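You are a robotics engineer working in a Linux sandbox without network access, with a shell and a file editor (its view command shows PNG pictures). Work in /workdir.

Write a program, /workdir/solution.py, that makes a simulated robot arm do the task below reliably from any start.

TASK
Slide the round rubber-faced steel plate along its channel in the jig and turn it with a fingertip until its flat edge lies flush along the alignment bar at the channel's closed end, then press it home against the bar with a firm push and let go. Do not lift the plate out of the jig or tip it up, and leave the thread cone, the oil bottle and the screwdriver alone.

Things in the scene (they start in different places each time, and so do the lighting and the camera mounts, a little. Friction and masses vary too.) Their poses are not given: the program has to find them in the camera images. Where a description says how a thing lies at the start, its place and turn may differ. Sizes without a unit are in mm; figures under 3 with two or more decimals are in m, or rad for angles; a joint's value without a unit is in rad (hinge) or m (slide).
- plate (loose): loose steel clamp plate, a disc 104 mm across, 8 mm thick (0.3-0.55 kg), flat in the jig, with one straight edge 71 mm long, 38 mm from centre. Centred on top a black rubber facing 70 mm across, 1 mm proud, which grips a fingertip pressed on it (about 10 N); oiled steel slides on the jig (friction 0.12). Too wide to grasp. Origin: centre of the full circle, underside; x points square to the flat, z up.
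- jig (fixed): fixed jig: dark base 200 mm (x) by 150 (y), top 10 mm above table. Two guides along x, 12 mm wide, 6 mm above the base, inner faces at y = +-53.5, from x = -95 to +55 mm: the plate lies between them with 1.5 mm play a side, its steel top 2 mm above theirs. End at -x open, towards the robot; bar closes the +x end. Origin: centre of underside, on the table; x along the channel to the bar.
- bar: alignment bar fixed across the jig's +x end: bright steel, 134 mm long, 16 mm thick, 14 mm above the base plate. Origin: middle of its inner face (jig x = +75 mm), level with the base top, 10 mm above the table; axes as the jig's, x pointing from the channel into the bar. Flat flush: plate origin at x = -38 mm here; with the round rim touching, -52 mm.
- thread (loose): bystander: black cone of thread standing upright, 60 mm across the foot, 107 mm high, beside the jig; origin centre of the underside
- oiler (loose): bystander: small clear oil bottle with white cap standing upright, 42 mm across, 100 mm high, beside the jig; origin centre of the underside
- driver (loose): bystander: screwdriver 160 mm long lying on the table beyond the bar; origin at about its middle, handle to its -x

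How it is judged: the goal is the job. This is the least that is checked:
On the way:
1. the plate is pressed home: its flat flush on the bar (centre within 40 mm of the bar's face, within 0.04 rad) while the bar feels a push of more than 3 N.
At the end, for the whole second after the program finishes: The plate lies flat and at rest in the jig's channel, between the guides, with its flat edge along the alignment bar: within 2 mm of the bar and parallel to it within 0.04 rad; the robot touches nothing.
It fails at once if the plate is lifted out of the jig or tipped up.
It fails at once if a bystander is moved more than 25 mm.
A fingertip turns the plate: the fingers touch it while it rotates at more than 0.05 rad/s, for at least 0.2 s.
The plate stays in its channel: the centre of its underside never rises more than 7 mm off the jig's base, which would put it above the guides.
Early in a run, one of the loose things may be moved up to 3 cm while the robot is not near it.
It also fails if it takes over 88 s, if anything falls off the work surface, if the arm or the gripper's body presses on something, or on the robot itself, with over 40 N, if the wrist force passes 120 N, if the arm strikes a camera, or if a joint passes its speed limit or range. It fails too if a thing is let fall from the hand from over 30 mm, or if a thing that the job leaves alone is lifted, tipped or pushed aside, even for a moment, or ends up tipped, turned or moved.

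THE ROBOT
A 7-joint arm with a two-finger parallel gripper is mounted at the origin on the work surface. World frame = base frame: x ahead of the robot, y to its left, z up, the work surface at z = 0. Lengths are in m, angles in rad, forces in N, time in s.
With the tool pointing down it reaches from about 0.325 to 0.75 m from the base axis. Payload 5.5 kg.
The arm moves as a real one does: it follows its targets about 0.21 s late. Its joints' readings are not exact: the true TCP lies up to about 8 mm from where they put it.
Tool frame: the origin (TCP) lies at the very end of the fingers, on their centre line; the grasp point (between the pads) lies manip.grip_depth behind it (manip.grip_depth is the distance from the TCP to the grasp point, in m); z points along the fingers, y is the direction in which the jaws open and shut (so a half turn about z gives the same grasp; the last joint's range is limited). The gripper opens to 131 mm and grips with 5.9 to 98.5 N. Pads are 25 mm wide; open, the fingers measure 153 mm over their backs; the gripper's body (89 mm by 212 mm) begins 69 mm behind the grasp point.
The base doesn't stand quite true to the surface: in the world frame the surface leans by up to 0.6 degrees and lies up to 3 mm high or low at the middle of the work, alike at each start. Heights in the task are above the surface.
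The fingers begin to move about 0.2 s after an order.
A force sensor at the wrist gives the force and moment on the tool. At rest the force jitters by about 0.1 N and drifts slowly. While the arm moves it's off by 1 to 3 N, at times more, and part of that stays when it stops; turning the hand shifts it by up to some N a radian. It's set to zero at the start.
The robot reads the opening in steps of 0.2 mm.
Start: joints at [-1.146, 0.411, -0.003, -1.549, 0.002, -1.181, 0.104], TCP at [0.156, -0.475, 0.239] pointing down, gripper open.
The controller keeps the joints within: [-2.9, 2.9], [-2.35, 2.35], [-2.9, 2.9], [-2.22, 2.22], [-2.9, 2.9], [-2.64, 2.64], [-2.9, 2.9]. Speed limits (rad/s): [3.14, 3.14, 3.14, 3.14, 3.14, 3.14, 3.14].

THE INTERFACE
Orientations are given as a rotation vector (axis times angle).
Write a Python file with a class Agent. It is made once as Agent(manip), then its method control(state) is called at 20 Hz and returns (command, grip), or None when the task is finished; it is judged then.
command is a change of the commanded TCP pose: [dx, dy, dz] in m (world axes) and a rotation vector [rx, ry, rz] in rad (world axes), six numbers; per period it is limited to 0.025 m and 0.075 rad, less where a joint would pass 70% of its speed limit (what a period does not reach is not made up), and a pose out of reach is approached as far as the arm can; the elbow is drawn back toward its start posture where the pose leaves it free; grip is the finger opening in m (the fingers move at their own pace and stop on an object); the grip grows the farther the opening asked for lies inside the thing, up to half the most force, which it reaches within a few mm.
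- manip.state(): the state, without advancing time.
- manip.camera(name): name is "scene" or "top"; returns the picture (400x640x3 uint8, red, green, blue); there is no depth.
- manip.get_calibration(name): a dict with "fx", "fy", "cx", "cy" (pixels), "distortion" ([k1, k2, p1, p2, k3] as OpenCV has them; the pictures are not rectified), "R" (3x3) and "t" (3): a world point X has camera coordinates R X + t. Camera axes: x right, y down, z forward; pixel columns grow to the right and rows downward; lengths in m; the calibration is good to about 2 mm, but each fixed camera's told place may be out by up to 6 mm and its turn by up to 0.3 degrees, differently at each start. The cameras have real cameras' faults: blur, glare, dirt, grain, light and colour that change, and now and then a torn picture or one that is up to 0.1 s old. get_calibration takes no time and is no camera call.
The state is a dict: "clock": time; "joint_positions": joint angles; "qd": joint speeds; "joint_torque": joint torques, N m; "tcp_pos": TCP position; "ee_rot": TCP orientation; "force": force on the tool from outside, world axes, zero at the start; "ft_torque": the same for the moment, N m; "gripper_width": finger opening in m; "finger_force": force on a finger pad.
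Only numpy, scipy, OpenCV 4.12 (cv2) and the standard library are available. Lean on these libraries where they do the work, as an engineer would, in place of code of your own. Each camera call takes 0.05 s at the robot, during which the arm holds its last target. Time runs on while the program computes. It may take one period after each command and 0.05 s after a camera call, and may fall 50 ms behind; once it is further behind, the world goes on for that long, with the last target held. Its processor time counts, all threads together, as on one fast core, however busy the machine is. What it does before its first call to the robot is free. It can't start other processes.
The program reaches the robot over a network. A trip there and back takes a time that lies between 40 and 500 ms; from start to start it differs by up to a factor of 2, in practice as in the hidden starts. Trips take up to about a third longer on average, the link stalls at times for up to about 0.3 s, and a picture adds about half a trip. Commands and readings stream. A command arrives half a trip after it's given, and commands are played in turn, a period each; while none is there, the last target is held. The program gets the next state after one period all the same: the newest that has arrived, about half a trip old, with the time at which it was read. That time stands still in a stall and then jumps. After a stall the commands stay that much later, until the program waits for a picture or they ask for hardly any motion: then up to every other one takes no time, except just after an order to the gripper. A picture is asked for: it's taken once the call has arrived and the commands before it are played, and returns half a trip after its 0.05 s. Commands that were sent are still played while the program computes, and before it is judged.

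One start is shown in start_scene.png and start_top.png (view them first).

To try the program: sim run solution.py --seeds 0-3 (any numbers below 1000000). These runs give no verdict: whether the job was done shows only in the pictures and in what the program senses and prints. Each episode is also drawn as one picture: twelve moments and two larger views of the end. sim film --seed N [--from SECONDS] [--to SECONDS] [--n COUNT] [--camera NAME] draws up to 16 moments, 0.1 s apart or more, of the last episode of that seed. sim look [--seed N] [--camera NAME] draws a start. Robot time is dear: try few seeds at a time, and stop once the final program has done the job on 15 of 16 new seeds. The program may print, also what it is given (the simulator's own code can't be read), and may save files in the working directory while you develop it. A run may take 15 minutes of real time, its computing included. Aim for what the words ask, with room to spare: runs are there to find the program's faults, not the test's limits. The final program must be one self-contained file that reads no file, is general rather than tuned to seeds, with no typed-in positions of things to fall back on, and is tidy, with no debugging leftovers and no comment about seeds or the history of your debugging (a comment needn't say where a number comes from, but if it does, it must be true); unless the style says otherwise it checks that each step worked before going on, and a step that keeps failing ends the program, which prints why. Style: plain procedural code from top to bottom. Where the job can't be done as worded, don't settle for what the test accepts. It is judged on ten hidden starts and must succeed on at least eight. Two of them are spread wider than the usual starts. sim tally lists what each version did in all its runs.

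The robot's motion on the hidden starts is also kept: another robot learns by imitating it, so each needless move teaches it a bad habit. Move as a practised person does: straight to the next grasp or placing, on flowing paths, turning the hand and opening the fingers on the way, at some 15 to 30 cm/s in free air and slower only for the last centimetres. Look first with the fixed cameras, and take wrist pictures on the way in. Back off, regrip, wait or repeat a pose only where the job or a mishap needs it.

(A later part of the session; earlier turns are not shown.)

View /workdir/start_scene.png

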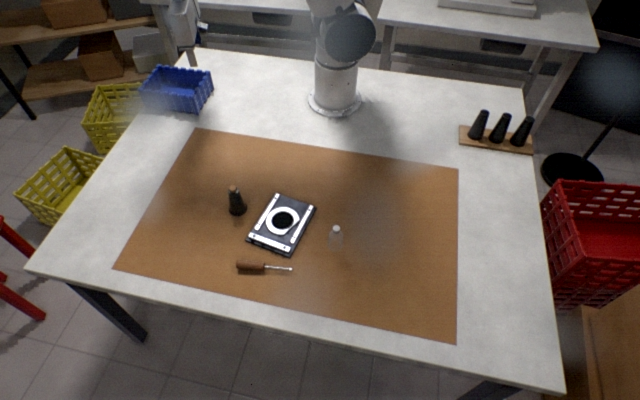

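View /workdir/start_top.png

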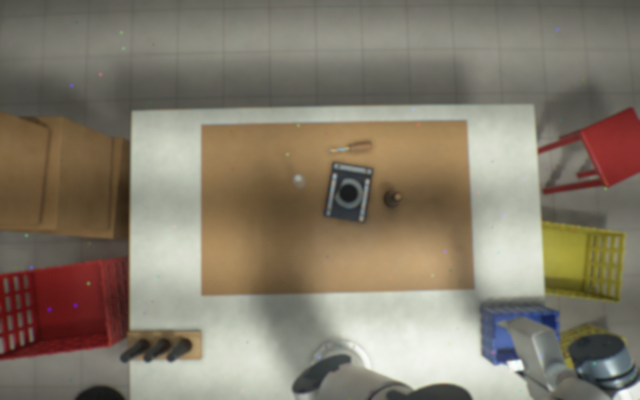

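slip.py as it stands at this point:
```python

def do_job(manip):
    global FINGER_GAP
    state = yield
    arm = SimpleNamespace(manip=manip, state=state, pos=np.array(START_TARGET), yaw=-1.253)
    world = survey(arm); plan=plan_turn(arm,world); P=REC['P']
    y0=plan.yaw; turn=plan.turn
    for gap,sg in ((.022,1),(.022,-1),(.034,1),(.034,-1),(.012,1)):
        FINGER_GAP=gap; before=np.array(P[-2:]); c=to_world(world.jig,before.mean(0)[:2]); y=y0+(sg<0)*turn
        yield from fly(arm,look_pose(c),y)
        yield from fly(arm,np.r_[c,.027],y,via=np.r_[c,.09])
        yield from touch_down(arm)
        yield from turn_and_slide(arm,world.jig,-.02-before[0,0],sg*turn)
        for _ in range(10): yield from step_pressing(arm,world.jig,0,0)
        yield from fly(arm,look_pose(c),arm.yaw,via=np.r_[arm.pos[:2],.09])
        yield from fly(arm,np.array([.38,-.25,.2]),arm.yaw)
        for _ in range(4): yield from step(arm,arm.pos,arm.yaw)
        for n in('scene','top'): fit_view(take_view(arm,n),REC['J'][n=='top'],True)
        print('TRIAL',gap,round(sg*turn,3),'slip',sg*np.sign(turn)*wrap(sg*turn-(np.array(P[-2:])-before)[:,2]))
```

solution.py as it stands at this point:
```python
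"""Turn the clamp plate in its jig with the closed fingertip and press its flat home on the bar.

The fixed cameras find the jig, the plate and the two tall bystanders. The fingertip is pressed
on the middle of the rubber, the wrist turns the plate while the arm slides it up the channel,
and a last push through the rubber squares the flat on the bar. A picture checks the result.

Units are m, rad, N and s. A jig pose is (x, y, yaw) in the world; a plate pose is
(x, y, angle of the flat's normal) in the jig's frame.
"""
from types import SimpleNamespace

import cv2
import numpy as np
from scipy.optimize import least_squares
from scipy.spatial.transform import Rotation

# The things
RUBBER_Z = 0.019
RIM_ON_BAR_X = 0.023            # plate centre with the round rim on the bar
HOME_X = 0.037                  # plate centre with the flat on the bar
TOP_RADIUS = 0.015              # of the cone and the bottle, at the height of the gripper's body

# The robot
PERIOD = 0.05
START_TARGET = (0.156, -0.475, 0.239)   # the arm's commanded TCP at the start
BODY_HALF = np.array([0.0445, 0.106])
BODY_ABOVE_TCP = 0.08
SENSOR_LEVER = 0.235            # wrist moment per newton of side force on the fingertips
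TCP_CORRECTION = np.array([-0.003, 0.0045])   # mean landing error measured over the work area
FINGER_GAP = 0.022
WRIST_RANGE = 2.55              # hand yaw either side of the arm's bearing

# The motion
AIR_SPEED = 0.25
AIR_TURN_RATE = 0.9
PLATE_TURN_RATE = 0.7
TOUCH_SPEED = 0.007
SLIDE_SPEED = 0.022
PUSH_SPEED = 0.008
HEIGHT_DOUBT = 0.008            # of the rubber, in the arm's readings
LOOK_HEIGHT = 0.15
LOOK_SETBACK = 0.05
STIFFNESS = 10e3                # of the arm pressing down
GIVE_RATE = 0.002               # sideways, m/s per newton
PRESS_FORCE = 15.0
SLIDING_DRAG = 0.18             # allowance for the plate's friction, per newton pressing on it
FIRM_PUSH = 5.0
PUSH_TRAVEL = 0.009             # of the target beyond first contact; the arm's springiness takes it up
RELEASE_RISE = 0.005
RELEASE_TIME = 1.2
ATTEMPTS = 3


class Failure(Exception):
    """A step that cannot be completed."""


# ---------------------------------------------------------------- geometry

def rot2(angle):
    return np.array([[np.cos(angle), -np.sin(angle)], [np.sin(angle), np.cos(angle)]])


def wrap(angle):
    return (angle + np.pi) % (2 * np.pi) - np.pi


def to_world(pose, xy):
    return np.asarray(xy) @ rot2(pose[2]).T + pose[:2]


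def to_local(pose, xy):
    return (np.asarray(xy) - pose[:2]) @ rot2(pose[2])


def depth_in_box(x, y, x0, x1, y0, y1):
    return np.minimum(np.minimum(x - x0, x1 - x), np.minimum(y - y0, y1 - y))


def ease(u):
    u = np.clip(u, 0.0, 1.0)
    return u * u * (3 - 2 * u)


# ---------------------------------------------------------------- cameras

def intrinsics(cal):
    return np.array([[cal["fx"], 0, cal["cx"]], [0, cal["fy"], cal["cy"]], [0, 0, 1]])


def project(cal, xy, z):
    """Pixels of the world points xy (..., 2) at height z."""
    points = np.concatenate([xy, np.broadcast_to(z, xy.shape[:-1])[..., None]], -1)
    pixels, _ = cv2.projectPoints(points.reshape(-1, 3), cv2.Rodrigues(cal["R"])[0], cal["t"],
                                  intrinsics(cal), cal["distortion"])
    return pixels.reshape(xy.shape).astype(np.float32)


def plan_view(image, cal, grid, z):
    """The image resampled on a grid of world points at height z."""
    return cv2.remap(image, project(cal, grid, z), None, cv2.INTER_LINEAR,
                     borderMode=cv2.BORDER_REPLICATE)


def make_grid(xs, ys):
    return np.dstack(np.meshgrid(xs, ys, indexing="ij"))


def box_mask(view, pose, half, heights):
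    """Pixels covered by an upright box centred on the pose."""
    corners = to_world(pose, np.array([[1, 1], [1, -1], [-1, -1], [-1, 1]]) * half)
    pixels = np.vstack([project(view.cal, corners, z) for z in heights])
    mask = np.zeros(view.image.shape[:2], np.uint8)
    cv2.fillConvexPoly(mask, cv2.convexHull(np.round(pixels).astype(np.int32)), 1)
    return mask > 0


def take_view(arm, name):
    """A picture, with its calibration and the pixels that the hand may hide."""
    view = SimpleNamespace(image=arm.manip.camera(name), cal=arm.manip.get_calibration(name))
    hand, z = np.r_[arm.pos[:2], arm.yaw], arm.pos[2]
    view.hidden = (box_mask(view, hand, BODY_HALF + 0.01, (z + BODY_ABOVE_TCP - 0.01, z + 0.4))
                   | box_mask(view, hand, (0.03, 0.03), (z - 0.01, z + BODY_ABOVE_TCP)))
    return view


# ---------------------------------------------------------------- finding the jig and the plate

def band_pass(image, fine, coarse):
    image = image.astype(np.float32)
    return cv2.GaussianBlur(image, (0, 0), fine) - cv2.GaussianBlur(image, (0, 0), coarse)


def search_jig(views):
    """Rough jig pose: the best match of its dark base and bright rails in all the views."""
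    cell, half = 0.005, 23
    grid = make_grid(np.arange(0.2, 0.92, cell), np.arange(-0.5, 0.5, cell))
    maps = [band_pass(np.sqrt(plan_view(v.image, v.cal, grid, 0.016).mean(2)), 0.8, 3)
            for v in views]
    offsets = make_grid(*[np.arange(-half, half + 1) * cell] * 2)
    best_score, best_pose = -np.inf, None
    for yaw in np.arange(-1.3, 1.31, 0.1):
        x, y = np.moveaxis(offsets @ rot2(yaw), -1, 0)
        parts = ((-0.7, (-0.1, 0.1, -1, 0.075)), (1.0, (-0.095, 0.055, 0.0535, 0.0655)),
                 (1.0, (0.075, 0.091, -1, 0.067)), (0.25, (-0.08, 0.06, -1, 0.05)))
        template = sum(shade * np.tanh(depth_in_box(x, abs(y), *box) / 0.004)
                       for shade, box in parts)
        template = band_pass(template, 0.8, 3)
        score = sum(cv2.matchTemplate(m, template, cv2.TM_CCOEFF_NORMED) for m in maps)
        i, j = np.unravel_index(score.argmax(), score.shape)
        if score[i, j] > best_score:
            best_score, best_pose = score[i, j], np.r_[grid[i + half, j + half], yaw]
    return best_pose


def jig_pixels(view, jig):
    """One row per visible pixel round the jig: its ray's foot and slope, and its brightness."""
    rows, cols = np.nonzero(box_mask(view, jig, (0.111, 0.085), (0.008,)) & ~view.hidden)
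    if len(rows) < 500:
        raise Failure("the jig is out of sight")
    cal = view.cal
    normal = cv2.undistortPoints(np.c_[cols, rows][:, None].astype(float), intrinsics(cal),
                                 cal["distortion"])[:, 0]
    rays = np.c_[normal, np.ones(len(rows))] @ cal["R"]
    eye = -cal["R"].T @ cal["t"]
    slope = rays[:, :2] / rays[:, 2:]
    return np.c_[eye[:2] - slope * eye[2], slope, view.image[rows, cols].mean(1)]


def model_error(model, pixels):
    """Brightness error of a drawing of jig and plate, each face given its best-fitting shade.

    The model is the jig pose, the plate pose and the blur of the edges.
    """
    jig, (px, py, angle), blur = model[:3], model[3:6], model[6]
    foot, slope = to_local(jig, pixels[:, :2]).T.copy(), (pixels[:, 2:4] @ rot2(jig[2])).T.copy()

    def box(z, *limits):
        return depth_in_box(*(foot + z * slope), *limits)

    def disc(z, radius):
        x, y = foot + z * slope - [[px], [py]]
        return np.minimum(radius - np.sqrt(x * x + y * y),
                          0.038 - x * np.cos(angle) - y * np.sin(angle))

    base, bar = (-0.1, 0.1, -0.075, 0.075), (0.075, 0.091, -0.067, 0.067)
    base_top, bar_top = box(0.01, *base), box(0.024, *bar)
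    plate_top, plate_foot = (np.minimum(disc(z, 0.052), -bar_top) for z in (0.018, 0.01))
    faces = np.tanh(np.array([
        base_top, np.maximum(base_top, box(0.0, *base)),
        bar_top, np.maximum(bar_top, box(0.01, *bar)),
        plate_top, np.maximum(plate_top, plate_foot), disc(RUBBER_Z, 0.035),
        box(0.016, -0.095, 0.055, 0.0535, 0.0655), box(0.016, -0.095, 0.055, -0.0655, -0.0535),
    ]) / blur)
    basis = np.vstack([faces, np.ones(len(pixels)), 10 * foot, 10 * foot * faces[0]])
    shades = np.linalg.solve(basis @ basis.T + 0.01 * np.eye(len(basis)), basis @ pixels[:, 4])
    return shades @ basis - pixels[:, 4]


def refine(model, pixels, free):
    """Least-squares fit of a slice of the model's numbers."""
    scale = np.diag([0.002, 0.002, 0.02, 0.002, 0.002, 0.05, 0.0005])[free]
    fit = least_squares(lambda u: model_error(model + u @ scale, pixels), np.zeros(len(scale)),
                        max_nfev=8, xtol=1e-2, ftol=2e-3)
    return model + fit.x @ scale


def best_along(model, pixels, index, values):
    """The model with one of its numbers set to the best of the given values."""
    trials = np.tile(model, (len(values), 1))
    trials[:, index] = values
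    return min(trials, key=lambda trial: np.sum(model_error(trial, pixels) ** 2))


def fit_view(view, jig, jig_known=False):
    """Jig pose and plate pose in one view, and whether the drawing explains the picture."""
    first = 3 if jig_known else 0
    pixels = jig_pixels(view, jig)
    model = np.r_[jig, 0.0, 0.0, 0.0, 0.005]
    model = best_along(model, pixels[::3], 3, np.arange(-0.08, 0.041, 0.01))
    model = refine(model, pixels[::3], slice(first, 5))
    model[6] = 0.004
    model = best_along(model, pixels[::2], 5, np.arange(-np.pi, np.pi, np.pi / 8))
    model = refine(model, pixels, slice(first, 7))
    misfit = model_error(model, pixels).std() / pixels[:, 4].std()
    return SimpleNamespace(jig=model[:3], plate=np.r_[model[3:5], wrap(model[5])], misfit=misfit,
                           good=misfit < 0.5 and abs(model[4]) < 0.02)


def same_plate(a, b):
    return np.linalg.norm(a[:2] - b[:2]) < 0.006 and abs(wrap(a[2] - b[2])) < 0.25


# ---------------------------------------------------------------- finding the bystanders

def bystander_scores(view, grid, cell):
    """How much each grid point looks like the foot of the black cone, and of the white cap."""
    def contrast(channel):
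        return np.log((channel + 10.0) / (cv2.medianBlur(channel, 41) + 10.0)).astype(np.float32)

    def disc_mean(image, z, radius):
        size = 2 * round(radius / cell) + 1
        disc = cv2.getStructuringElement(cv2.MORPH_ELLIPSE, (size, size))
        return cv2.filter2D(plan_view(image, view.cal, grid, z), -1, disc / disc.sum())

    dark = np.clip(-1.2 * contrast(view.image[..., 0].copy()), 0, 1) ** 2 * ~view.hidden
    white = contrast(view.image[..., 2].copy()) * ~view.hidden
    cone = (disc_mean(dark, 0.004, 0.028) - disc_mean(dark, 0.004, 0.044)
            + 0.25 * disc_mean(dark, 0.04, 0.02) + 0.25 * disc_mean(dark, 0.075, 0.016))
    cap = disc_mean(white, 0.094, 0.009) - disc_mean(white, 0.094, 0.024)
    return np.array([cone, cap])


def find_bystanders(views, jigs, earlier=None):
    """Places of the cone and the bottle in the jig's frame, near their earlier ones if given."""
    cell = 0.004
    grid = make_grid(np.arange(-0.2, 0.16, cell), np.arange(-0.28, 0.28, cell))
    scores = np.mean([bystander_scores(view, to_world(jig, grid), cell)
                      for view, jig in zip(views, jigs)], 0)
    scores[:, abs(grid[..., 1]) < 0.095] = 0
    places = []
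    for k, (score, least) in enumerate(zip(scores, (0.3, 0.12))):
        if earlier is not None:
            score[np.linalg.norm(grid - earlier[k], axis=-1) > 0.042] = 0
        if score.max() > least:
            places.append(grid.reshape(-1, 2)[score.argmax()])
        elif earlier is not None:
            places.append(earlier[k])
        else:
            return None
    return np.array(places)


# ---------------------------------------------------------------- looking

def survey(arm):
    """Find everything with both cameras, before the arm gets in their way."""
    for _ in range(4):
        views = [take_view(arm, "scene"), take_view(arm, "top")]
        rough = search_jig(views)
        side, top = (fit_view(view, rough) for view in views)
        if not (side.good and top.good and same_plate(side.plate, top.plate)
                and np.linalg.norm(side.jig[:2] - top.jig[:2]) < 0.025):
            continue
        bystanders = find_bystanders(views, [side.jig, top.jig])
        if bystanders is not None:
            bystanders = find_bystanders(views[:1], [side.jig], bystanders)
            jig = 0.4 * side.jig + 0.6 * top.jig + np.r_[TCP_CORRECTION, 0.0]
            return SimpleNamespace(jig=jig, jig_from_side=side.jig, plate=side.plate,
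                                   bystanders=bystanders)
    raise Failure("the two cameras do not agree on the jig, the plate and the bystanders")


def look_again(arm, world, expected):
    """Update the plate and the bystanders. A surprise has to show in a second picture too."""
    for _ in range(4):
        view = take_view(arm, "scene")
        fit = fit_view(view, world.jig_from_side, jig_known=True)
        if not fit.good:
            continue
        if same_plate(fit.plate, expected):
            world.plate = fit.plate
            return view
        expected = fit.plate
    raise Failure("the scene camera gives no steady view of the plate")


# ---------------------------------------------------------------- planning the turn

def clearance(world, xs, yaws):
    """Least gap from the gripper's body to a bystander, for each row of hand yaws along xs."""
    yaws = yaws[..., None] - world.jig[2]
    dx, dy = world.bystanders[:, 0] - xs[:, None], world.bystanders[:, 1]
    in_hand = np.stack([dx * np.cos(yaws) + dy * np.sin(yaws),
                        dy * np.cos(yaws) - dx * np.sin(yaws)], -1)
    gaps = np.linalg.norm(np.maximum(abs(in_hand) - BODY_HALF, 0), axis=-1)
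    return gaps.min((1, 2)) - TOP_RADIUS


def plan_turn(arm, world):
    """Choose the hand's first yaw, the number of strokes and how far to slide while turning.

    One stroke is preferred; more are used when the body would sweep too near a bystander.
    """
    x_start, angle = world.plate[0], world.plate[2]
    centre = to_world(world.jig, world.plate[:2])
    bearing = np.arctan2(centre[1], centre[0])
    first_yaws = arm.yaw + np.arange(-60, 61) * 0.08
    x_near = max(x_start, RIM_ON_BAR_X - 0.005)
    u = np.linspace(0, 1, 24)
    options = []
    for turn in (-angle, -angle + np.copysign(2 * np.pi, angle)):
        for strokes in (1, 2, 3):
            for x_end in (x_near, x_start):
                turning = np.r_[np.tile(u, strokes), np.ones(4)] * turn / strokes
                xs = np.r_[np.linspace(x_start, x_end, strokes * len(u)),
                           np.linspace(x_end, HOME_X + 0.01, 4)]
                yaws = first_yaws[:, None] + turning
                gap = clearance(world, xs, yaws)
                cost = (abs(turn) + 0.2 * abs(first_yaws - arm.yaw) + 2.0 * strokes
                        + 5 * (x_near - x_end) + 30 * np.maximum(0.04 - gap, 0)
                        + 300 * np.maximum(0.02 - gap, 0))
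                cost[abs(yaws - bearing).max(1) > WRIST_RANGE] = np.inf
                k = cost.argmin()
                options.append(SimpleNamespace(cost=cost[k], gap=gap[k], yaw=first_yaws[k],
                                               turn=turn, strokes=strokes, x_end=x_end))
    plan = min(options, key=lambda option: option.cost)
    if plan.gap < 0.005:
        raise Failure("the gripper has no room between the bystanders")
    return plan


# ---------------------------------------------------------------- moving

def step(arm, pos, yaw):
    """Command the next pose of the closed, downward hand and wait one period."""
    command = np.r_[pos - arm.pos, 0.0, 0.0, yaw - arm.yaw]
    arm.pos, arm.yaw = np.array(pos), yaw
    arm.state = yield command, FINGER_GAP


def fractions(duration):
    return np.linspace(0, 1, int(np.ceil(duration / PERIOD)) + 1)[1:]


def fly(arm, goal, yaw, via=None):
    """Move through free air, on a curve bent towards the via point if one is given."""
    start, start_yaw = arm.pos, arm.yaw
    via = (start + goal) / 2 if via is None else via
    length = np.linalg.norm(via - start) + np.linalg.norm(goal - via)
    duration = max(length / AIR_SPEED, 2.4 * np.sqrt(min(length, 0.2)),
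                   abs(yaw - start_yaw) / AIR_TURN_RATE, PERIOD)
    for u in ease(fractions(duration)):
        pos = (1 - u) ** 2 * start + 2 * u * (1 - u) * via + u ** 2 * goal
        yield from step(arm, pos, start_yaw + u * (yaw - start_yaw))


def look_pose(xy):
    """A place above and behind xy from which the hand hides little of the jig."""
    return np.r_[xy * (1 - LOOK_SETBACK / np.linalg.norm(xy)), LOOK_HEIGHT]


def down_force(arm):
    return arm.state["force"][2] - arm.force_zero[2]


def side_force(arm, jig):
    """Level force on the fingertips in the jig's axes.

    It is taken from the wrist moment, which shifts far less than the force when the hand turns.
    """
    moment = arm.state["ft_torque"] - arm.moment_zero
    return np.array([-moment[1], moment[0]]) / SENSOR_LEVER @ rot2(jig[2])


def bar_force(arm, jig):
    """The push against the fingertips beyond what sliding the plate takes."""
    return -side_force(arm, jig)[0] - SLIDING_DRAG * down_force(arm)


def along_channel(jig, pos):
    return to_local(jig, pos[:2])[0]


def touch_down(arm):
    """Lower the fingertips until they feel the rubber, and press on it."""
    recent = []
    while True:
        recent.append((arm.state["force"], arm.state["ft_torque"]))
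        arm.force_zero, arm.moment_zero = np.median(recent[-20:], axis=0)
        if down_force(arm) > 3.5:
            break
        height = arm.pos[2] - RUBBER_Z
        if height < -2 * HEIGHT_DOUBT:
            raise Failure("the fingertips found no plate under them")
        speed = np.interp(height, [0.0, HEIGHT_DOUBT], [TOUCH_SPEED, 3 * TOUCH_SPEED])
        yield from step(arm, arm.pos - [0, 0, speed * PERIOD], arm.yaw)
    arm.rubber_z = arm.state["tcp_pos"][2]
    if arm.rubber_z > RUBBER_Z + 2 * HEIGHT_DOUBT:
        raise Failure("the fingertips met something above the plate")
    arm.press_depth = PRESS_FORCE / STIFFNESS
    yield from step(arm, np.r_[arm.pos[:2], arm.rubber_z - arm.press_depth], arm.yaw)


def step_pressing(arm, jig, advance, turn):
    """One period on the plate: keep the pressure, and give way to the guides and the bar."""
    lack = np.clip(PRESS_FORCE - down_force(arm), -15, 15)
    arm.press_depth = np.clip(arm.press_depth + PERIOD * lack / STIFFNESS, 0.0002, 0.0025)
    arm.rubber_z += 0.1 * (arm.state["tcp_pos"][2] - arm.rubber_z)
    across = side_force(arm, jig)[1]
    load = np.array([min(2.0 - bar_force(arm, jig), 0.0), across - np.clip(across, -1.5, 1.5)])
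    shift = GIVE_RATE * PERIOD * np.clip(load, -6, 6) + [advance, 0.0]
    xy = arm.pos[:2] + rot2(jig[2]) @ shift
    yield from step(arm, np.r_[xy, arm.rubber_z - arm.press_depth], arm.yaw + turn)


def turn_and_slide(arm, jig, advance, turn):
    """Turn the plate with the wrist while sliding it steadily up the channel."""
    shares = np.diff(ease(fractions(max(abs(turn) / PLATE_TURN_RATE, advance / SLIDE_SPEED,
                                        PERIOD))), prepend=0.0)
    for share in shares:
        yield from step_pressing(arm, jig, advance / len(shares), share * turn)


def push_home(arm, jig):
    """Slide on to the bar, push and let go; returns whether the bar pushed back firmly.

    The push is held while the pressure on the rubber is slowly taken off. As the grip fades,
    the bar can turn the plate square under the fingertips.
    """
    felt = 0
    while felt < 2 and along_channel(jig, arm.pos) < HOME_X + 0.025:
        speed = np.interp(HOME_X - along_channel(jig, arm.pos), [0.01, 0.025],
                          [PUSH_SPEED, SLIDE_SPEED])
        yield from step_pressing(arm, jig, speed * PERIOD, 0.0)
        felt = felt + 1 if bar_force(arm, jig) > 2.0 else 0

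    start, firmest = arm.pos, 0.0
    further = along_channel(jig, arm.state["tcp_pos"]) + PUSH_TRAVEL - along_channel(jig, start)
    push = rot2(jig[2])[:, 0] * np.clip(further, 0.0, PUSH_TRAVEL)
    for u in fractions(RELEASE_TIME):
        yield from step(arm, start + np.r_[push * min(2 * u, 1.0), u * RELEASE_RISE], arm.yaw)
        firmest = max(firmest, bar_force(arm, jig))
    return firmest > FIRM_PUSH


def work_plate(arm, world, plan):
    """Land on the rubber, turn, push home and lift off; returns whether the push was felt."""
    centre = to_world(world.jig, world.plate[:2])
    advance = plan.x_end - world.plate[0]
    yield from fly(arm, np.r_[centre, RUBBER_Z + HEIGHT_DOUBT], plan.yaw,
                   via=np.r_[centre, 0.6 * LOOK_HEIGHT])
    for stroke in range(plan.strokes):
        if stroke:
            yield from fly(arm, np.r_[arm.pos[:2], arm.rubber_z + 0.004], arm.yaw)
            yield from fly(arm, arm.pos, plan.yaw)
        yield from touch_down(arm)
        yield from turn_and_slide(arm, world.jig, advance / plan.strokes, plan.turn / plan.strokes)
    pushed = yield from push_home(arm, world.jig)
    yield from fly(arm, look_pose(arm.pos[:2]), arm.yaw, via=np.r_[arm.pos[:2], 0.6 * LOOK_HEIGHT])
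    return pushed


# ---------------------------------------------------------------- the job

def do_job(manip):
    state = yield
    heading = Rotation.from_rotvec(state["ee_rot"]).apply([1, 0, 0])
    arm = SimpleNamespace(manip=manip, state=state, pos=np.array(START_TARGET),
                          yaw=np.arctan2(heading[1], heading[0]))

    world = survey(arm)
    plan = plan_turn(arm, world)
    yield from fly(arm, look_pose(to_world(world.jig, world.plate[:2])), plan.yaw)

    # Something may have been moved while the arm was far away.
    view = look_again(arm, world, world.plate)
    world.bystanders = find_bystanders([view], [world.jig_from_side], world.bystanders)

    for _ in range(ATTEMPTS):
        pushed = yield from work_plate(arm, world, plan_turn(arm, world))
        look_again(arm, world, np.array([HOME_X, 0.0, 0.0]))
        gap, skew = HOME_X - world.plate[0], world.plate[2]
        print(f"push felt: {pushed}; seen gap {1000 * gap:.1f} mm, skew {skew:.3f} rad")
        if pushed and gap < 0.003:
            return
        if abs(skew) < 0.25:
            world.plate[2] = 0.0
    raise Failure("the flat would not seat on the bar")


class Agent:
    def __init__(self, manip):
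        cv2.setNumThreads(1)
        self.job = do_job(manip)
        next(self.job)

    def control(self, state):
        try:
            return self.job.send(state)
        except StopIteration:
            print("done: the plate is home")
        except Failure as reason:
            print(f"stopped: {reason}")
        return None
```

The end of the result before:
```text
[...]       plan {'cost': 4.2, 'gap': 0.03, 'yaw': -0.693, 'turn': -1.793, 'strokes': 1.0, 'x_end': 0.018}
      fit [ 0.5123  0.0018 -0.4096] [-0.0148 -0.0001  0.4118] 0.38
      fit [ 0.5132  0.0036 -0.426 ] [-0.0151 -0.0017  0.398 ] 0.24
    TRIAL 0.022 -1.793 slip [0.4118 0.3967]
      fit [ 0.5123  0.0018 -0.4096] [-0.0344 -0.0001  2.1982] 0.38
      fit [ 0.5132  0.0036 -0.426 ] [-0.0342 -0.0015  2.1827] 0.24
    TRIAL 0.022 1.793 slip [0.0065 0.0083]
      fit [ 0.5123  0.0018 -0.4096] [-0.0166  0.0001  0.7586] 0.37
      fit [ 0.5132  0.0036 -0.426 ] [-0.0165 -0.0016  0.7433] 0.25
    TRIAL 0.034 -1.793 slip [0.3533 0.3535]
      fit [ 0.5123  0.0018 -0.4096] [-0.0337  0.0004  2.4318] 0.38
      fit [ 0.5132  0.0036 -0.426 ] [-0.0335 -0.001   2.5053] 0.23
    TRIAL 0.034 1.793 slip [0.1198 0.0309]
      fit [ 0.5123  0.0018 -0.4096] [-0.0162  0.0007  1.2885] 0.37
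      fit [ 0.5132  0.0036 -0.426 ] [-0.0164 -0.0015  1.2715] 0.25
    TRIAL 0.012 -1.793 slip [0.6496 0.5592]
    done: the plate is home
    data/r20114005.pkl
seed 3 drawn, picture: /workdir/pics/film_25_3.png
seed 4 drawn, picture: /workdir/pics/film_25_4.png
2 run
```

```bash
cd /workdir; cat > cop.py <<'E'
import pickle,sys,numpy as np,solution as S
from scipy.spatial.transform import Rotation as Rot
np.set_printoptions(precision=1,suppress=True,linewidth=200)
d=pickle.load(open(sys.argv[1],'rb')); j=d['jig']; L=d['log']
def yaw(st): R=Rot.from_rotvec(st['ee_rot']).as_matrix(); return np.arctan2(R[1,0],R[0,0])
# bias model from free air
A=[];B=[]
for st,p,y,tag,f0 in L:
    if st['tcp_pos'][2]>.03: a=yaw(st); A.append([1,np.cos(a),np.sin(a)]); B.append(np.r_[st['force'],st['ft_torque']])
K=np.linalg.lstsq(np.array(A),np.array(B),rcond=None)[0]; print(K.round(2).tolist())
for i in range(0,len(L)-6,6):
    st,p,y,tag,f0=L[i]
    w=np.mean([np.r_[s[0]['force'],s[0]['ft_torque']]-np.array([1,np.cos(yaw(s[0])),np.sin(yaw(s[0]))])@K for s in L[i:i+6]],0)
    if w[2]<6 or tag=='fly': continue
    st=L[i+3][0]; R=Rot.from_rotvec(st['ee_rot']).as_matrix()
    M=w[3:]-np.cross(R[:,2]*float(sys.argv[2]),w[:3]); c=np.array([-M[1],M[0]])/w[2]*1e3
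    print(tag[:4],'%.1f yaw %.2f gap %.0f'%(st['clock'],yaw(st),st['gripper_width']*1e3),'F',w[:3],'cop tool',c@R[:2,:2],'world',c,'Mz %.3f'%w[5],'tilt',R[:2,2]*1e3,'z %.2f'%(st['tcp_pos'][2]*1e3))
E
python3 cop.py data/r20114005.pkl .22
```

```text
[[2.04, 2.71, 0.91, 0.14, -0.09, 0.03], [0.77, -2.94, -0.06, -0.08, -0.04, -0.0], [2.19, 2.25, 0.67, 0.15, -0.14, 0.04]]
touc 5.2 yaw -0.69 gap 22 F [-0.8  0.5  6.6] cop tool [-12.5   7.3] world [-14.3   2.4] Mz -0.001 tilt [ 0.3 -0.2] z 16.94
turn 5.5 yaw -0.69 gap 22 F [-2.7  0.9 24.4] cop tool [-5.2  3.5] world [-6.2  0.6] Mz 0.005 tilt [ 3.7 -1.1] z 16.64
turn 5.8 yaw -0.71 gap 22 F [-0.6 -0.7 19.7] cop tool [-6.   2.4] world [-6.1  2.1] Mz 0.103 tilt [ 5.7 -0.8] z 16.73
turn 6.1 yaw -0.83 gap 22 F [ 0.6 -0.2 16.8] cop tool [-6.3 12.5] world [-13.5  -3.8] Mz 0.104 tilt [8.9 0.1] z 16.71
turn 6.4 yaw -1.03 gap 22 F [ 0.3  0.  16. ] cop tool [-1.5 11.3] world [-10.5  -4.5] Mz 0.097 tilt [8.6 0. ] z 16.67
turn 6.7 yaw -1.31 gap 22 F [ 0.6  0.8 16.4] cop tool [ 7.  15.5] world [-13.2 -10.7] Mz 0.098 tilt [ 8.6 -0.1] z 16.63
turn 7.0 yaw -1.62 gap 22 F [ 1.2  0.5 17.1] cop tool [ 3.4 19. ] world [-19.1  -2.5] Mz 0.099 tilt [ 8.4 -0.3] z 16.58
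turn 7.3 yaw -1.91 gap 22 F [ 0.9  0.4 17.5] cop tool [ 2.6 16.3] world [-16.2   2.9] Mz 0.104 tilt [ 8.3 -0.4] z 16.52
turn 7.6 yaw -2.18 gap 22 F [ 0.5  0.4 17.8] cop tool [ 3.  11.9] world [-11.5   4.4] Mz 0.101 tilt [ 8.3 -0.5] z 16.48
turn 7.9 yaw -2.37 gap 22 F [ 1.   0.2 16.9] cop tool [ 6.3 16.8] world [-16.2   7.7] Mz 0.095 tilt [ 8.3 -0.7] z 16.45
turn 8.2 yaw -2.47 gap 22 F [ 0.4  0.3 18.7] cop tool [ 1.  18.8] world [-12.5  14.1] Mz 0.096 tilt [ 7.9 -0.7] z 16.45
touc 14.5 yaw -2.49 gap 22 F [-1.6  0.6 13.1] cop tool [ 1.5 21.6] world [-14.3  16.2] Mz 0.007 tilt [ 1.2 -0.4] z 16.76
turn 14.8 yaw -2.48 gap 22 F [-2.3  1.3 31.1] cop tool [ 1.7 16.7] world [-11.7  12.1] Mz -0.076 tilt [ 2.6 -1.1] z 16.50
turn 15.1 yaw -2.38 gap 22 F [-0.5  0.5 52.4] cop tool [ 1.  11.2] world [-8.5  7.3] Mz -0.244 tilt [ 5.6 -3.5] z 16.25
turn 15.4 yaw -2.18 gap 22 F [ 1.2 -1.1 49.9] cop tool [-0.1 11.7] world [-9.6  6.8] Mz -0.237 tilt [ 6.1 -3.5] z 16.35
turn 15.7 yaw -1.91 gap 22 F [ 0.7 -1.1 48.1] cop tool [-2.8  8.5] world [-7.1  5.4] Mz -0.228 tilt [ 5.6 -3.1] z 16.47
turn 16.0 yaw -1.61 gap 22 F [ 0.7 -0.8 46.3] cop tool [-2.3  6.8] world [-6.7  2.5] Mz -0.223 tilt [ 5.4 -2.7] z 16.58
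turn 16.3 yaw -1.31 gap 22 F [ 0.6 -0.2 45.9] cop tool [0.8 4.8] world [-4.4 -2. ] Mz -0.225 tilt [ 5.7 -2.3] z 16.67
turn 16.6 yaw -1.03 gap 22 F [ 1.5 -1.  45.4] cop tool [-4.9  4. ] world [-6.   2.2] Mz -0.226 tilt [ 6.1 -2. ] z 16.75
turn 16.9 yaw -0.83 gap 22 F [ 1.2 -0.2 44.5] cop tool [-0.6  2.7] world [-2.4 -1.4] Mz -0.220 tilt [ 6.3 -1.6] z 16.80
turn 17.2 yaw -0.71 gap 22 F [ 2.3 -1.2 42.7] cop tool [-2.3  1.8] world [-3.   0.1] Mz -0.178 tilt [ 6.3 -1.7] z 16.81
turn 17.5 yaw -0.69 gap 22 F [ 3.  -1.  22.7] cop tool [-2.6  4.8] world [-5. -2.] Mz -0.031 tilt [ 5.  -0.1] z 17.11
turn 23.6 yaw -0.69 gap 34 F [-2.2  0.7 18.3] cop tool [-6.8  1.4] world [-6.1  3.3] Mz 0.010 tilt [ 2.2 -0.6] z 16.87
turn 23.9 yaw -0.71 gap 34 F [-2.   0.2 22.2] cop tool [-8.7  7.2] world [-11.3   0.2] Mz 0.058 tilt [ 5.5 -0.5] z 16.82
turn 24.2 yaw -0.83 gap 34 F [ 0.2  0.8 19.5] cop tool [-4.6 24.9] world [-21.5 -13.3] Mz 0.099 tilt [ 8.4 -0.1] z 16.80
turn 24.5 yaw -1.05 gap 34 F [ 0.2  1.2 17.8] cop tool [ 3.3 24.8] world [-19.8 -15.3] Mz 0.101 tilt [ 8.2 -0.1] z 16.77
turn 24.8 yaw -1.32 gap 34 F [ 0.4  0.9 18.4] cop tool [ 2.5 23.1] world [-21.8  -8.1] Mz 0.107 tilt [ 7.9 -0.3] z 16.73
turn 25.1 yaw -1.62 gap 34 F [ 0.2  0.2 18.8] cop tool [-7.5 20.8] world [-20.5   8.4] Mz 0.107 tilt [ 7.7 -0.4] z 16.68
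turn 25.4 yaw -1.92 gap 34 F [-0.   1.1 18.3] cop tool [ 3.9 18.5] world [-18.7   2.8] Mz 0.106 tilt [ 7.2 -0.6] z 16.62
turn 25.7 yaw -2.19 gap 34 F [-0.6  0.4 17.9] cop tool [-5.6 18.9] world [-12.2  15.5] Mz 0.105 tilt [ 7.  -0.6] z 16.55
turn 26.0 yaw -2.38 gap 34 F [-0.2  0.3 18. ] cop tool [-1.8 26.5] world [-17.   20.4] Mz 0.104 tilt [ 6.8 -0.6] z 16.49
turn 26.3 yaw -2.47 gap 34 F [-1.4  2.4 21.3] cop tool [-2.7 22.1] world [-11.6  19. ] Mz 0.083 tilt [ 6.2 -1.3] z 16.47
turn 26.6 yaw -2.48 gap 34 F [-3.   2.8 32.2] cop tool [-1.1 23.9] world [-13.8  19.6] Mz 0.106 tilt [ 3.4 -2.7] z 16.19
turn 32.7 yaw -2.49 gap 34 F [-2.1  0.9 16.4] cop tool [ 0.3 24.2] world [-14.9  19. ] Mz 0.018 tilt [ 1.6 -0.4] z 16.74
turn 33.0 yaw -2.47 gap 34 F [-3.   1.6 37.6] cop tool [-2.6 21.1] world [-11.2  18.1] Mz -0.089 tilt [ 2.6 -1.3] z 16.44
turn 33.3 yaw -2.35 gap 34 F [ 0.2 -0.1 52.8] cop tool [ 0.1 19.4] world [-13.8  13.5] Mz -0.231 tilt [ 5.3 -3.4] z 16.28
turn 33.6 yaw -2.14 gap 34 F [ 0.1 -0.7 50.9] cop tool [-0.9 14.5] world [-11.8   8.5] Mz -0.221 tilt [ 5.1 -3.5] z 16.37
turn 33.9 yaw -1.87 gap 34 F [ 1.  -0.1 48.4] cop tool [ 2.  16.1] world [-16.    2.8] Mz -0.214 tilt [ 4.7 -3.1] z 16.48
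turn 34.2 yaw -1.58 gap 34 F [ 0.6 -0.4 46.9] cop tool [-0.1 12.9] world [-12.9   0.2] Mz -0.216 tilt [ 4.7 -2.9] z 16.58
turn 34.5 yaw -1.29 gap 34 F [ 0.7 -0.9 46.8] cop tool [-2.6  8.9] world [-9.2 -0. ] Mz -0.218 tilt [ 5.2 -2.5] z 16.67
turn 34.8 yaw -1.02 gap 34 F [ 0.7 -0.1 45.7] cop tool [0.6 6.2] world [-5.  -3.7] Mz -0.221 tilt [ 5.8 -2.1] z 16.75
turn 35.1 yaw -0.82 gap 34 F [ 1.2 -0.4 44.9] cop tool [-1.5  3.9] world [-3.9 -1.5] Mz -0.222 tilt [ 6.1 -1.8] z 16.79
turn 35.4 yaw -0.71 gap 34 F [ 2.1 -1.3 42. ] cop tool [-1.1  1.6] world [-1.9 -0.5] Mz -0.165 tilt [ 6.2 -1.8] z 16.81
turn 35.7 yaw -0.69 gap 34 F [ 2.4 -1.  21.7] cop tool [-0.8  3.8] world [-3.1 -2.4] Mz -0.033 tilt [ 4.9 -0.2] z 17.10
turn 42.0 yaw -0.69 gap 12 F [-2.1  0.6 17.2] cop tool [-6.7  0.5] world [-5.5  3.9] Mz 0.003 tilt [ 1.8 -0.6] z 16.88
turn 42.3 yaw -0.70 gap 12 F [-2.9  0.4 23.5] cop tool [-4.6  0.9] world [-4.1  2.3] Mz 0.042 tilt [ 4.3 -0.6] z 16.81
turn 42.6 yaw -0.79 gap 12 F [-0.7  0.5 19.6] cop tool [-4.6  6.3] world [-7.7 -1.2] Mz 0.103 tilt [8.5 0.1] z 16.80
turn 42.9 yaw -0.97 gap 12 F [ 0.4  0.5 17.3] cop tool [-6.8 10.4] world [-12.4  -0.3] Mz 0.105 tilt [8.3 0. ] z 16.75
turn 43.2 yaw -1.24 gap 12 F [-0.2  0.8 16.6] cop tool [0.1 2.4] world [-2.3 -0.9] Mz 0.110 tilt [ 8.2 -0.1] z 16.66
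turn 43.5 yaw -1.54 gap 12 F [-0.2  0.2 17.2] cop tool [-5.2  6.3] world [-6.5  5. ] Mz 0.105 tilt [ 7.5 -0.5] z 16.57
turn 43.8 yaw -1.84 gap 12 F [ 0.7  0.8 17.2] cop tool [ 5.2 18.1] world [-18.8  -0.1] Mz 0.108 tilt [ 7.4 -0.6] z 16.49
turn 44.1 yaw -2.12 gap 12 F [ 0.1  0.7 17.8] cop tool [ 3.4 12.4] world [-12.3   3.6] Mz 0.109 tilt [ 7.3 -0.7] z 16.41
turn 44.4 yaw -2.33 gap 12 F [-1.1  0.7 17.7] cop tool [-5.1  5.1] world [-0.2  7.3] Mz 0.106 tilt [ 7.1 -0.8] z 16.35
turn 44.7 yaw -2.46 gap 12 F [-0.1  1.  17.2] cop tool [ 0.2 16.4] world [-10.5  12.6] Mz 0.097 tilt [ 7.4 -0.8] z 16.38
turn 45.0 yaw -2.48 gap 12 F [-2.8  4.2 33.1] cop tool [-0.1 10. ] world [-6.1  7.9] Mz 0.072 tilt [ 4.3 -2.7] z 16.12
```

```bash
cd /workdir; python3 - <<'E'
s=open('solution.py').read()
a=s.index("def step(arm"); b=s.index("def fractions")
s=s[:a]+'''def step(arm, pos, yaw, lean=None):
    """Command the next pose and wait one period. The lean is the level part of the tool's z axis."""
    def attitude():
        return (Rotation.from_rotvec([arm.lean[1], -arm.lean[0], 0.0])
                * Rotation.from_euler("z", arm.yaw))

    move, before = pos - arm.pos, attitude()
    arm.pos, arm.yaw, arm.lean = pos, yaw, arm.lean if lean is None else lean
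    arm.state = yield np.r_[move, (attitude() * before.inv()).as_rotvec()], FINGER_GAP


'''+s[b:]
s=s.replace("    start, start_yaw = arm.pos, arm.yaw\n    via =","    start, start_yaw, start_lean = arm.pos, arm.yaw, arm.lean\n    lean = SQUARE_LEAN - PRESS_SAG * goal[:2] / np.linalg.norm(goal[:2])\n    via =")
s=s.replace("step(arm, pos, start_yaw + u * (yaw - start_yaw))","step(arm, pos, start_yaw + u * (yaw - start_yaw),\n                        start_lean + u * (lean - start_lean))")
s=s.replace("""    yield from step(arm, np.r_[xy, arm.rubber_z - arm.press_depth], arm.yaw + turn)""","""    off_square = Rotation.from_rotvec(arm.state["ee_rot"]).as_matrix()[:2, 2] - SQUARE_LEAN
    yield from step(arm, np.r_[xy, arm.rubber_z - arm.press_depth], arm.yaw + turn,
                    arm.lean - PERIOD * off_square)""")
s=s.replace('"""One period on the plate: keep the pressure, and give way to the guides and the bar."""','''"""One period on the plate.

    It keeps the pressure, keeps the hand square so that both fingertips bear, and gives way to
    the guides and the bar.
    """''')
s=s.replace("yaw=np.arctan2(heading[1], heading[0]))","yaw=np.arctan2(heading[1], heading[0]), lean=np.zeros(2))")
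s=s.replace("FINGER_GAP = 0.022","SQUARE_LEAN = np.array([-0.007, 0.005])       # tool z square to the surface, from contact heights\nPRESS_SAG = 0.005               # outward tilt of the hand when it presses\nFINGER_GAP = 0.024").replace("PRESS_FORCE = 15.0","PRESS_FORCE = 17.0")
a=s.index("    start, firmest = arm.pos"); b=s.index("def work_plate")
s=s[:a]+'''    target = along_channel(jig, arm.state["tcp_pos"]) + PUSH_TRAVEL
    firmest = 0.0
    while down_force(arm) > 5.0 and arm.pos[2] < arm.rubber_z + 0.012:
        advance = np.clip(target - along_channel(jig, arm.pos), 0.0, PUSH_SPEED * PERIOD)
        rise = PERIOD * np.interp(down_force(arm), [20.0, 45.0], RELEASE_SPEEDS)
        yield from step(arm, arm.pos + np.r_[advance * rot2(jig[2])[:, 0], rise], arm.yaw)
        firmest = max(firmest, bar_force(arm, jig))
    return firmest > FIRM_PUSH


'''+s[b:]
s=s.replace("RELEASE_RISE = 0.005\nRELEASE_TIME = 1.2","RELEASE_SPEEDS = (0.003, 0.007)")
s=s.replace("plate=side.plate,\n                                   bystanders=bystanders)","plate=plate,\n                                   bystanders=bystanders)").replace("            return SimpleNamespace(jig=jig,","            plate = side.plate + [0.0, 0.0, 0.5 * wrap(top.plate[2] - side.plate[2])]\n            return SimpleNamespace(jig=jig,")
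a=s.index("def look_again"); b=s.index("# ---------------------------------------------------------------- planning")
s=s[:a]+'''def look_again(arm, world, expected):
    """A scene view and the plate's pose in it. A surprise has to show in a second picture too."""
    for _ in range(4):
        view = take_view(arm, "scene")
        fit = fit_view(view, world.jig_from_side, jig_known=True)
        if fit.good:
            if same_plate(fit.plate, expected):
                return view, fit.plate
            expected = fit.plate
    raise Failure("the scene camera gives no steady view of the plate")


'''+s[b:]
s=s.replace("""    view = look_again(arm, world, world.plate)
""","""    view, plate = look_again(arm, world, world.plate)
    if not same_plate(plate, world.plate):
        world.plate = plate
""").replace("        look_again(arm, world, np.array","        _, world.plate = look_again(arm, world, np.array")
s=s.replace("< 0.006 and abs(wrap","< 0.004 and abs(wrap")
s=s.replace("if not (side.good and top.good and same_plate(side.plate, top.plate)","if not (side.good and top.good and same_plate(side.plate, top.plate, 0.008)").replace("def same_plate(a, b):\n    return np.linalg.norm(a[:2] - b[:2]) < 0.004","def same_plate(a, b, distance=0.004):\n    return np.linalg.norm(a[:2] - b[:2]) < distance")
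open('solution.py','w').write(s)
s=open('slip.py').read()
s=s.replace("yaw=-1.253)","yaw=-1.253, lean=np.zeros(2))").replace("((.022,1),(.022,-1),(.034,1),(.034,-1),(.012,1))","((.024,1),(.024,-1),(.012,1))")
open('slip.py','w').write(s)
E
cat solution.py rec.py slip.py > x.py; sim run x.py --seeds 4,6 | tee out.txt | grep -v ' by '; for f in $(grep -o 'data/r.*pkl' out.txt); do python3 cop.py $f .22 | head -26; done
```

```text
seed 4: ran (30.86 s, 0.21 s of it while the program computed)
  peaks (forces smoothed over 0.04 s; joint_speed as a share of its limit): {'wrist_N': 58.58, 'joint_speed': 0.28}
  printed:
      fit [ 0.5123  0.0018 -0.4096] [-0.0089  0.0009  1.7929] 0.31
      fit [ 0.5132  0.0036 -0.426 ] [-0.0083  0.      1.7942] 0.21
      plan {'cost': 4.201, 'gap': 0.03, 'yaw': -0.693, 'turn': -1.794, 'strokes': 1.0, 'x_end': 0.018}
      fit [ 0.5123  0.0018 -0.4096] [-0.0182  0.0008  0.0969] 0.39
      fit [ 0.5132  0.0036 -0.426 ] [-0.0184 -0.0006  0.0885] 0.24
    TRIAL 0.024 -1.794 slip [0.0975 0.0878]
      fit [ 0.5123  0.0018 -0.4096] [-0.0351  0.0011  1.8937] 0.37
      fit [ 0.5132  0.0036 -0.426 ] [-0.0349 -0.0007  1.9001] 0.24
    TRIAL 0.024 1.794 slip [-0.0033 -0.0181]
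      fit [ 0.5123  0.0018 -0.4096] [-0.0199 -0.0003  0.2023] 0.38
      fit [ 0.5132  0.0036 -0.426 ] [-0.0202 -0.0018  0.1854] 0.25
    TRIAL 0.012 -1.794 slip [0.1021 0.0789]
    done: the plate is home
    data/r20226265.pkl
seed 6: ran (34.78 s, 0.24 s of it while the program computed)
  peaks (forces smoothed over 0.04 s; joint_speed as a share of its limit): {'wrist_N': 51.72, 'joint_speed': 0.29}
  printed:
      fit [ 0.5724  0.0087 -0.1193] [0.0096 0.0006 2.4412] 0.24
      fit [ 0.5665  0.0065 -0.1223] [0.0087 0.0005 2.4561] 0.23
      plan {'cost': 5.683, 'gap': 0.019, 'yaw': 0.107, 'turn': -2.449, 'strokes': 1.0, 'x_end': 0.01}
      fit [ 0.5724  0.0087 -0.1193] [-0.017  0.001 -0.006] 0.2
      fit [ 0.5665  0.0065 -0.1223] [-0.0181  0.0011  0.0031] 0.22
    TRIAL 0.024 -2.449 slip [ 0.0014 -0.0044]
      fit [ 0.5724  0.0087 -0.1193] [-0.0283  0.0009  2.4383] 0.21
      fit [ 0.5665  0.0065 -0.1223] [-0.0292  0.001   2.4224] 0.23
    TRIAL 0.024 2.449 slip [0.0044 0.0293]
      fit [ 0.5724  0.0087 -0.1193] [-0.0177 -0.0007  0.0101] 0.2
      fit [ 0.5665  0.0065 -0.1223] [-0.0188 -0.0007  0.0044] 0.22
    TRIAL 0.012 -2.449 slip [0.0205 0.0307]
    done: the plate is home
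    data/r20230080.pkl
seed 4 drawn, picture: /workdir/pics/film_27_4.png
seed 6 drawn, picture: /workdir/pics/film_27_6.png
2 run
[[2.11, 2.61, 0.93, 0.13, -0.13, 0.03], [0.83, -2.98, -0.09, -0.09, -0.04, 0.0], [2.24, 2.15, 0.6, 0.13, -0.18, 0.04]]
turn 5.5 yaw -0.69 gap 24 F [-2.7  1.  23.9] cop tool [-1.2 -2.5] world [0.7 2.7] Mz -0.001 tilt [-8.6  4. ] z 16.69
turn 5.8 yaw -0.70 gap 24 F [-1.4 -0.3 23.5] cop tool [-0.8 -3.2] world [1.5 2.9] Mz 0.081 tilt [-6.4  3.8] z 16.70
turn 6.1 yaw -0.78 gap 24 F [ 0.5 -0.2 18.9] cop tool [-1.4  2.5] world [-2.8 -0.8] Mz 0.113 tilt [-4.2  4.7] z 16.70
turn 6.4 yaw -0.96 gap 24 F [ 0.3  0.1 17.9] cop tool [0.8 4.9] world [-3.5 -3.4] Mz 0.108 tilt [-1.7  5.5] z 16.64
turn 6.7 yaw -1.22 gap 24 F [ 0.8  1.9 17.4] cop tool [8.8 4.3] world [-1.1 -9.7] Mz 0.126 tilt [-2.  6.] z 16.57
turn 7.0 yaw -1.51 gap 24 F [ 2.9  3.5 17.4] cop tool [ 0.9 10.8] world [-10.8  -1.5] Mz 0.153 tilt [-2.2  6.8] z 16.49
turn 7.3 yaw -1.83 gap 24 F [ 2.8  4.1 18. ] cop tool [-4.4  3.4] world [-2.2  5.1] Mz 0.163 tilt [-3.3  6.6] z 16.41
turn 7.6 yaw -2.10 gap 24 F [ 3.3  4.9 18.7] cop tool [-1.4  2.7] world [-1.6  2.6] Mz 0.170 tilt [-4.4  6.2] z 16.34
turn 7.9 yaw -2.32 gap 24 F [ 3.   3.1 18.6] cop tool [-0.5  7. ] world [-4.8  5.2] Mz 0.148 tilt [-6.1  4.9] z 16.30
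turn 8.2 yaw -2.45 gap 24 F [ 1.3  0.4 19.2] cop tool [-1.7  7.7] world [-3.6  7. ] Mz 0.116 tilt [-8.2  3.4] z 16.29
touc 14.5 yaw -2.49 gap 24 F [-0.7  0.2  6.2] cop tool [-2.3  8.8] world [-3.5  8.3] Mz 0.001 tilt [-11.6   4.7] z 16.85
turn 14.8 yaw -2.49 gap 24 F [-2.5  1.  24.1] cop tool [1.  5.8] world [-4.3  4. ] Mz -0.029 tilt [-9.2  4. ] z 16.62
turn 15.1 yaw -2.42 gap 24 F [-2.2  0.9 52.6] cop tool [-0.3  4.9] world [-3.   3.9] Mz -0.229 tilt [-6.5  1.7] z 16.19
turn 15.4 yaw -2.25 gap 24 F [ 0.8 -1.1 53.5] cop tool [0.1 4.4] world [-3.4  2.7] Mz -0.266 tilt [-3.7  1.8] z 16.31
turn 15.7 yaw -2.00 gap 24 F [ 0.6 -1.1 51.1] cop tool [-1.1  0.2] world [0.2 1.1] Mz -0.256 tilt [-4.3  3.3] z 16.42
turn 16.0 yaw -1.71 gap 24 F [ 0.6 -1.6 47.8] cop tool [-0.6 -1.9] world [1.9 0.3] Mz -0.246 tilt [-6.   4.2] z 16.55
turn 16.3 yaw -1.40 gap 24 F [ 0.4 -0.  46.4] cop tool [ 3.4 -4.2] world [ 4.7 -2.7] Mz -0.234 tilt [-6.5  5.6] z 16.67
turn 16.6 yaw -1.12 gap 24 F [ 1.4 -1.2 45.9] cop tool [-4.  -2.2] world [0.3 4.5] Mz -0.231 tilt [-6.6  6. ] z 16.75
turn 16.9 yaw -0.89 gap 24 F [ 1.   0.4 45.6] cop tool [ 3.3 -0.1] world [ 2.2 -2.5] Mz -0.229 tilt [-6.7  6.1] z 16.80
turn 17.2 yaw -0.74 gap 24 F [ 1.3 -0.1 44.8] cop tool [ 1.  -0.3] world [ 1.  -0.4] Mz -0.223 tilt [-6.9  6. ] z 16.82
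turn 17.5 yaw -0.70 gap 24 F [ 3.5 -1.1 27.9] cop tool [ 2.8 -0.5] world [ 2.5 -1.4] Mz -0.057 tilt [-7.5  6.5] z 17.06
touc 23.6 yaw -0.69 gap 12 F [-1.2  0.4  8.5] cop tool [-0.7 -4.4] world [2.3 3.8] Mz 0.003 tilt [-11.4   4.6] z 17.03
turn 23.9 yaw -0.70 gap 12 F [-2.6  0.7 23.8] cop tool [-3.2 -0.4] world [-2.2  2.3] Mz 0.026 tilt [-8.8  4.1] z 16.83
turn 24.2 yaw -0.76 gap 12 F [-1.2  0.5 22.6] cop tool [-4.3  5.3] world [-6.7 -0.9] Mz 0.101 tilt [-3.   4.8] z 16.78
turn 24.6 yaw -0.93 gap 12 F [-0.1  1.1 19.8] cop tool [3.9 7.2] world [-3.4 -7.4] Mz 0.118 tilt [-2.1  5.1] z 16.75
[[-1.54, -3.2, 0.7, -0.07, 0.04, -0.13], [-3.04, 2.35, -0.08, 0.05, 0.09, 0.03], [-1.92, -2.2, 0.36, -0.03, 0.02, -0.13]]
touc 5.5 yaw 0.11 gap 24 F [-0.6 -0.2  6.3] cop tool [  1.  -22.3] world [-1.4 22.3] Mz -0.002 tilt [-11.    4.6] z 16.54
turn 5.8 yaw 0.11 gap 24 F [-2.   0.2 21.1] cop tool [ 0.3 -9.3] world [-0.7  9.3] Mz 0.005 tilt [-7.5  3.8] z 16.30
turn 6.1 yaw 0.10 gap 24 F [ 0.5 -0.6 17. ] cop tool [ 2.5 -8.1] world [1.7 8.3] Mz 0.032 tilt [-5.1  4.1] z 16.36
turn 6.4 yaw 0.03 gap 24 F [ 0.8 -0.1 15.2] cop tool [ 2.4 -5.2] world [2.3 5.2] Mz 0.056 tilt [-5.5  4.7] z 16.33
turn 6.7 yaw -0.13 gap 24 F [ 0.7 -0.3 15.6] cop tool [-1.5 -8.4] world [-0.4  8.5] Mz 0.070 tilt [-5.7  5.2] z 16.27
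turn 7.0 yaw -0.35 gap 24 F [ 0.2  0.1 17. ] cop tool [ 1.4 -0.3] world [ 1.4 -0.2] Mz 0.070 tilt [-3.6  5.7] z 16.18
turn 7.3 yaw -0.62 gap 24 F [ 1.   0.2 17.3] cop tool [-4.  7.] world [-7.4 -3.4] Mz 0.075 tilt [-2.7  5.7] z 16.09
turn 7.6 yaw -0.92 gap 24 F [ 1.   1.  17.6] cop tool [-5.4  2.3] world [-5.1  2.9] Mz 0.085 tilt [-3.2  6. ] z 16.01
turn 7.9 yaw -1.23 gap 24 F [ 1.9  3.3 18.8] cop tool [-7.3  8. ] world [-10.    4.2] Mz 0.118 tilt [-3.7  6.8] z 15.93
turn 8.2 yaw -1.53 gap 24 F [ 2.2  5.2 19.4] cop tool [-6.4  7.3] world [-7.6  6.1] Mz 0.129 tilt [-4.2  7.5] z 15.87
turn 8.5 yaw -1.81 gap 24 F [ 1.8  5.4 20.1] cop tool [-2.   2.7] world [-2.1  2.5] Mz 0.122 tilt [-5.1  6.9] z 15.83
turn 8.8 yaw -2.05 gap 24 F [ 1.4  1.8 19.8] cop tool [-3.5  5.3] world [-3.1  5.5] Mz 0.088 tilt [-6.9  4.3] z 15.82
turn 9.1 yaw -2.22 gap 24 F [ 0.6 -0.6 15.8] cop tool [3.4 6. ] world [-6.8  0.9] Mz 0.059 tilt [-7.6  3.1] z 15.89
turn 9.4 yaw -2.32 gap 24 F [ 2.1  0.1 27.9] cop tool [-0.2  6.7] world [-4.8  4.8] Mz 0.055 tilt [-8.2 -0.1] z 15.69
touc 16.2 yaw -2.34 gap 24 F [-1.4  0.3 12.2] cop tool [-2.8  2.3] world [0.3 3.7] Mz 0.008 tilt [-9.8  4.2] z 16.38
turn 16.5 yaw -2.34 gap 24 F [-1.8  1.1 26.9] cop tool [1.5 5.4] world [-4.9  2.6] Mz -0.051 tilt [-7.9  3.5] z 16.20
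turn 16.8 yaw -2.26 gap 24 F [-0.7  1.1 49.6] cop tool [1.3 5.6] world [-5.1  2.6] Mz -0.182 tilt [-4.9  1.7] z 15.92
turn 17.1 yaw -2.14 gap 24 F [ 0.4 -1.  47.6] cop tool [-4.3  4.9] world [-1.8  6.3] Mz -0.199 tilt [-3.9  2.1] z 16.00
turn 17.4 yaw -1.95 gap 24 F [ 1.   0.5 45.8] cop tool [2.9 2.3] world [-3.2 -1.8] Mz -0.188 tilt [-4.7  3.4] z 16.10
turn 17.7 yaw -1.73 gap 24 F [ 1.5  0.3 44.3] cop tool [2.  4.1] world [-4.4 -1.3] Mz -0.184 tilt [-5.9  4.3] z 16.20
turn 18.0 yaw -1.45 gap 24 F [ 1.1 -0.2 43. ] cop tool [-1.3  1.3] world [-1.5  1.1] Mz -0.177 tilt [-7.1  5.2] z 16.32
turn 18.3 yaw -1.14 gap 24 F [ 0.9  0.  42.9] cop tool [-2.7 -0.5] world [-0.7  2.7] Mz -0.176 tilt [-7.4  6. ] z 16.42
turn 18.6 yaw -0.83 gap 24 F [ 1.5  2.8 43.4] cop tool [-1.9  4. ] world [-4.2 -1.3] Mz -0.197 tilt [-7.   7.1] z 16.51
turn 18.9 yaw -0.54 gap 24 F [ 0.4  4.4 43.7] cop tool [ 0.4 -0.7] world [0.8 0.4] Mz -0.217 tilt [-6.4  7.9] z 16.58
turn 19.2 yaw -0.28 gap 24 F [-0.3  4.2 42.8] cop tool [ 3.2 -1.9] world [3.6 1. ] Mz -0.216 tilt [-6.1  7.7] z 16.65
```

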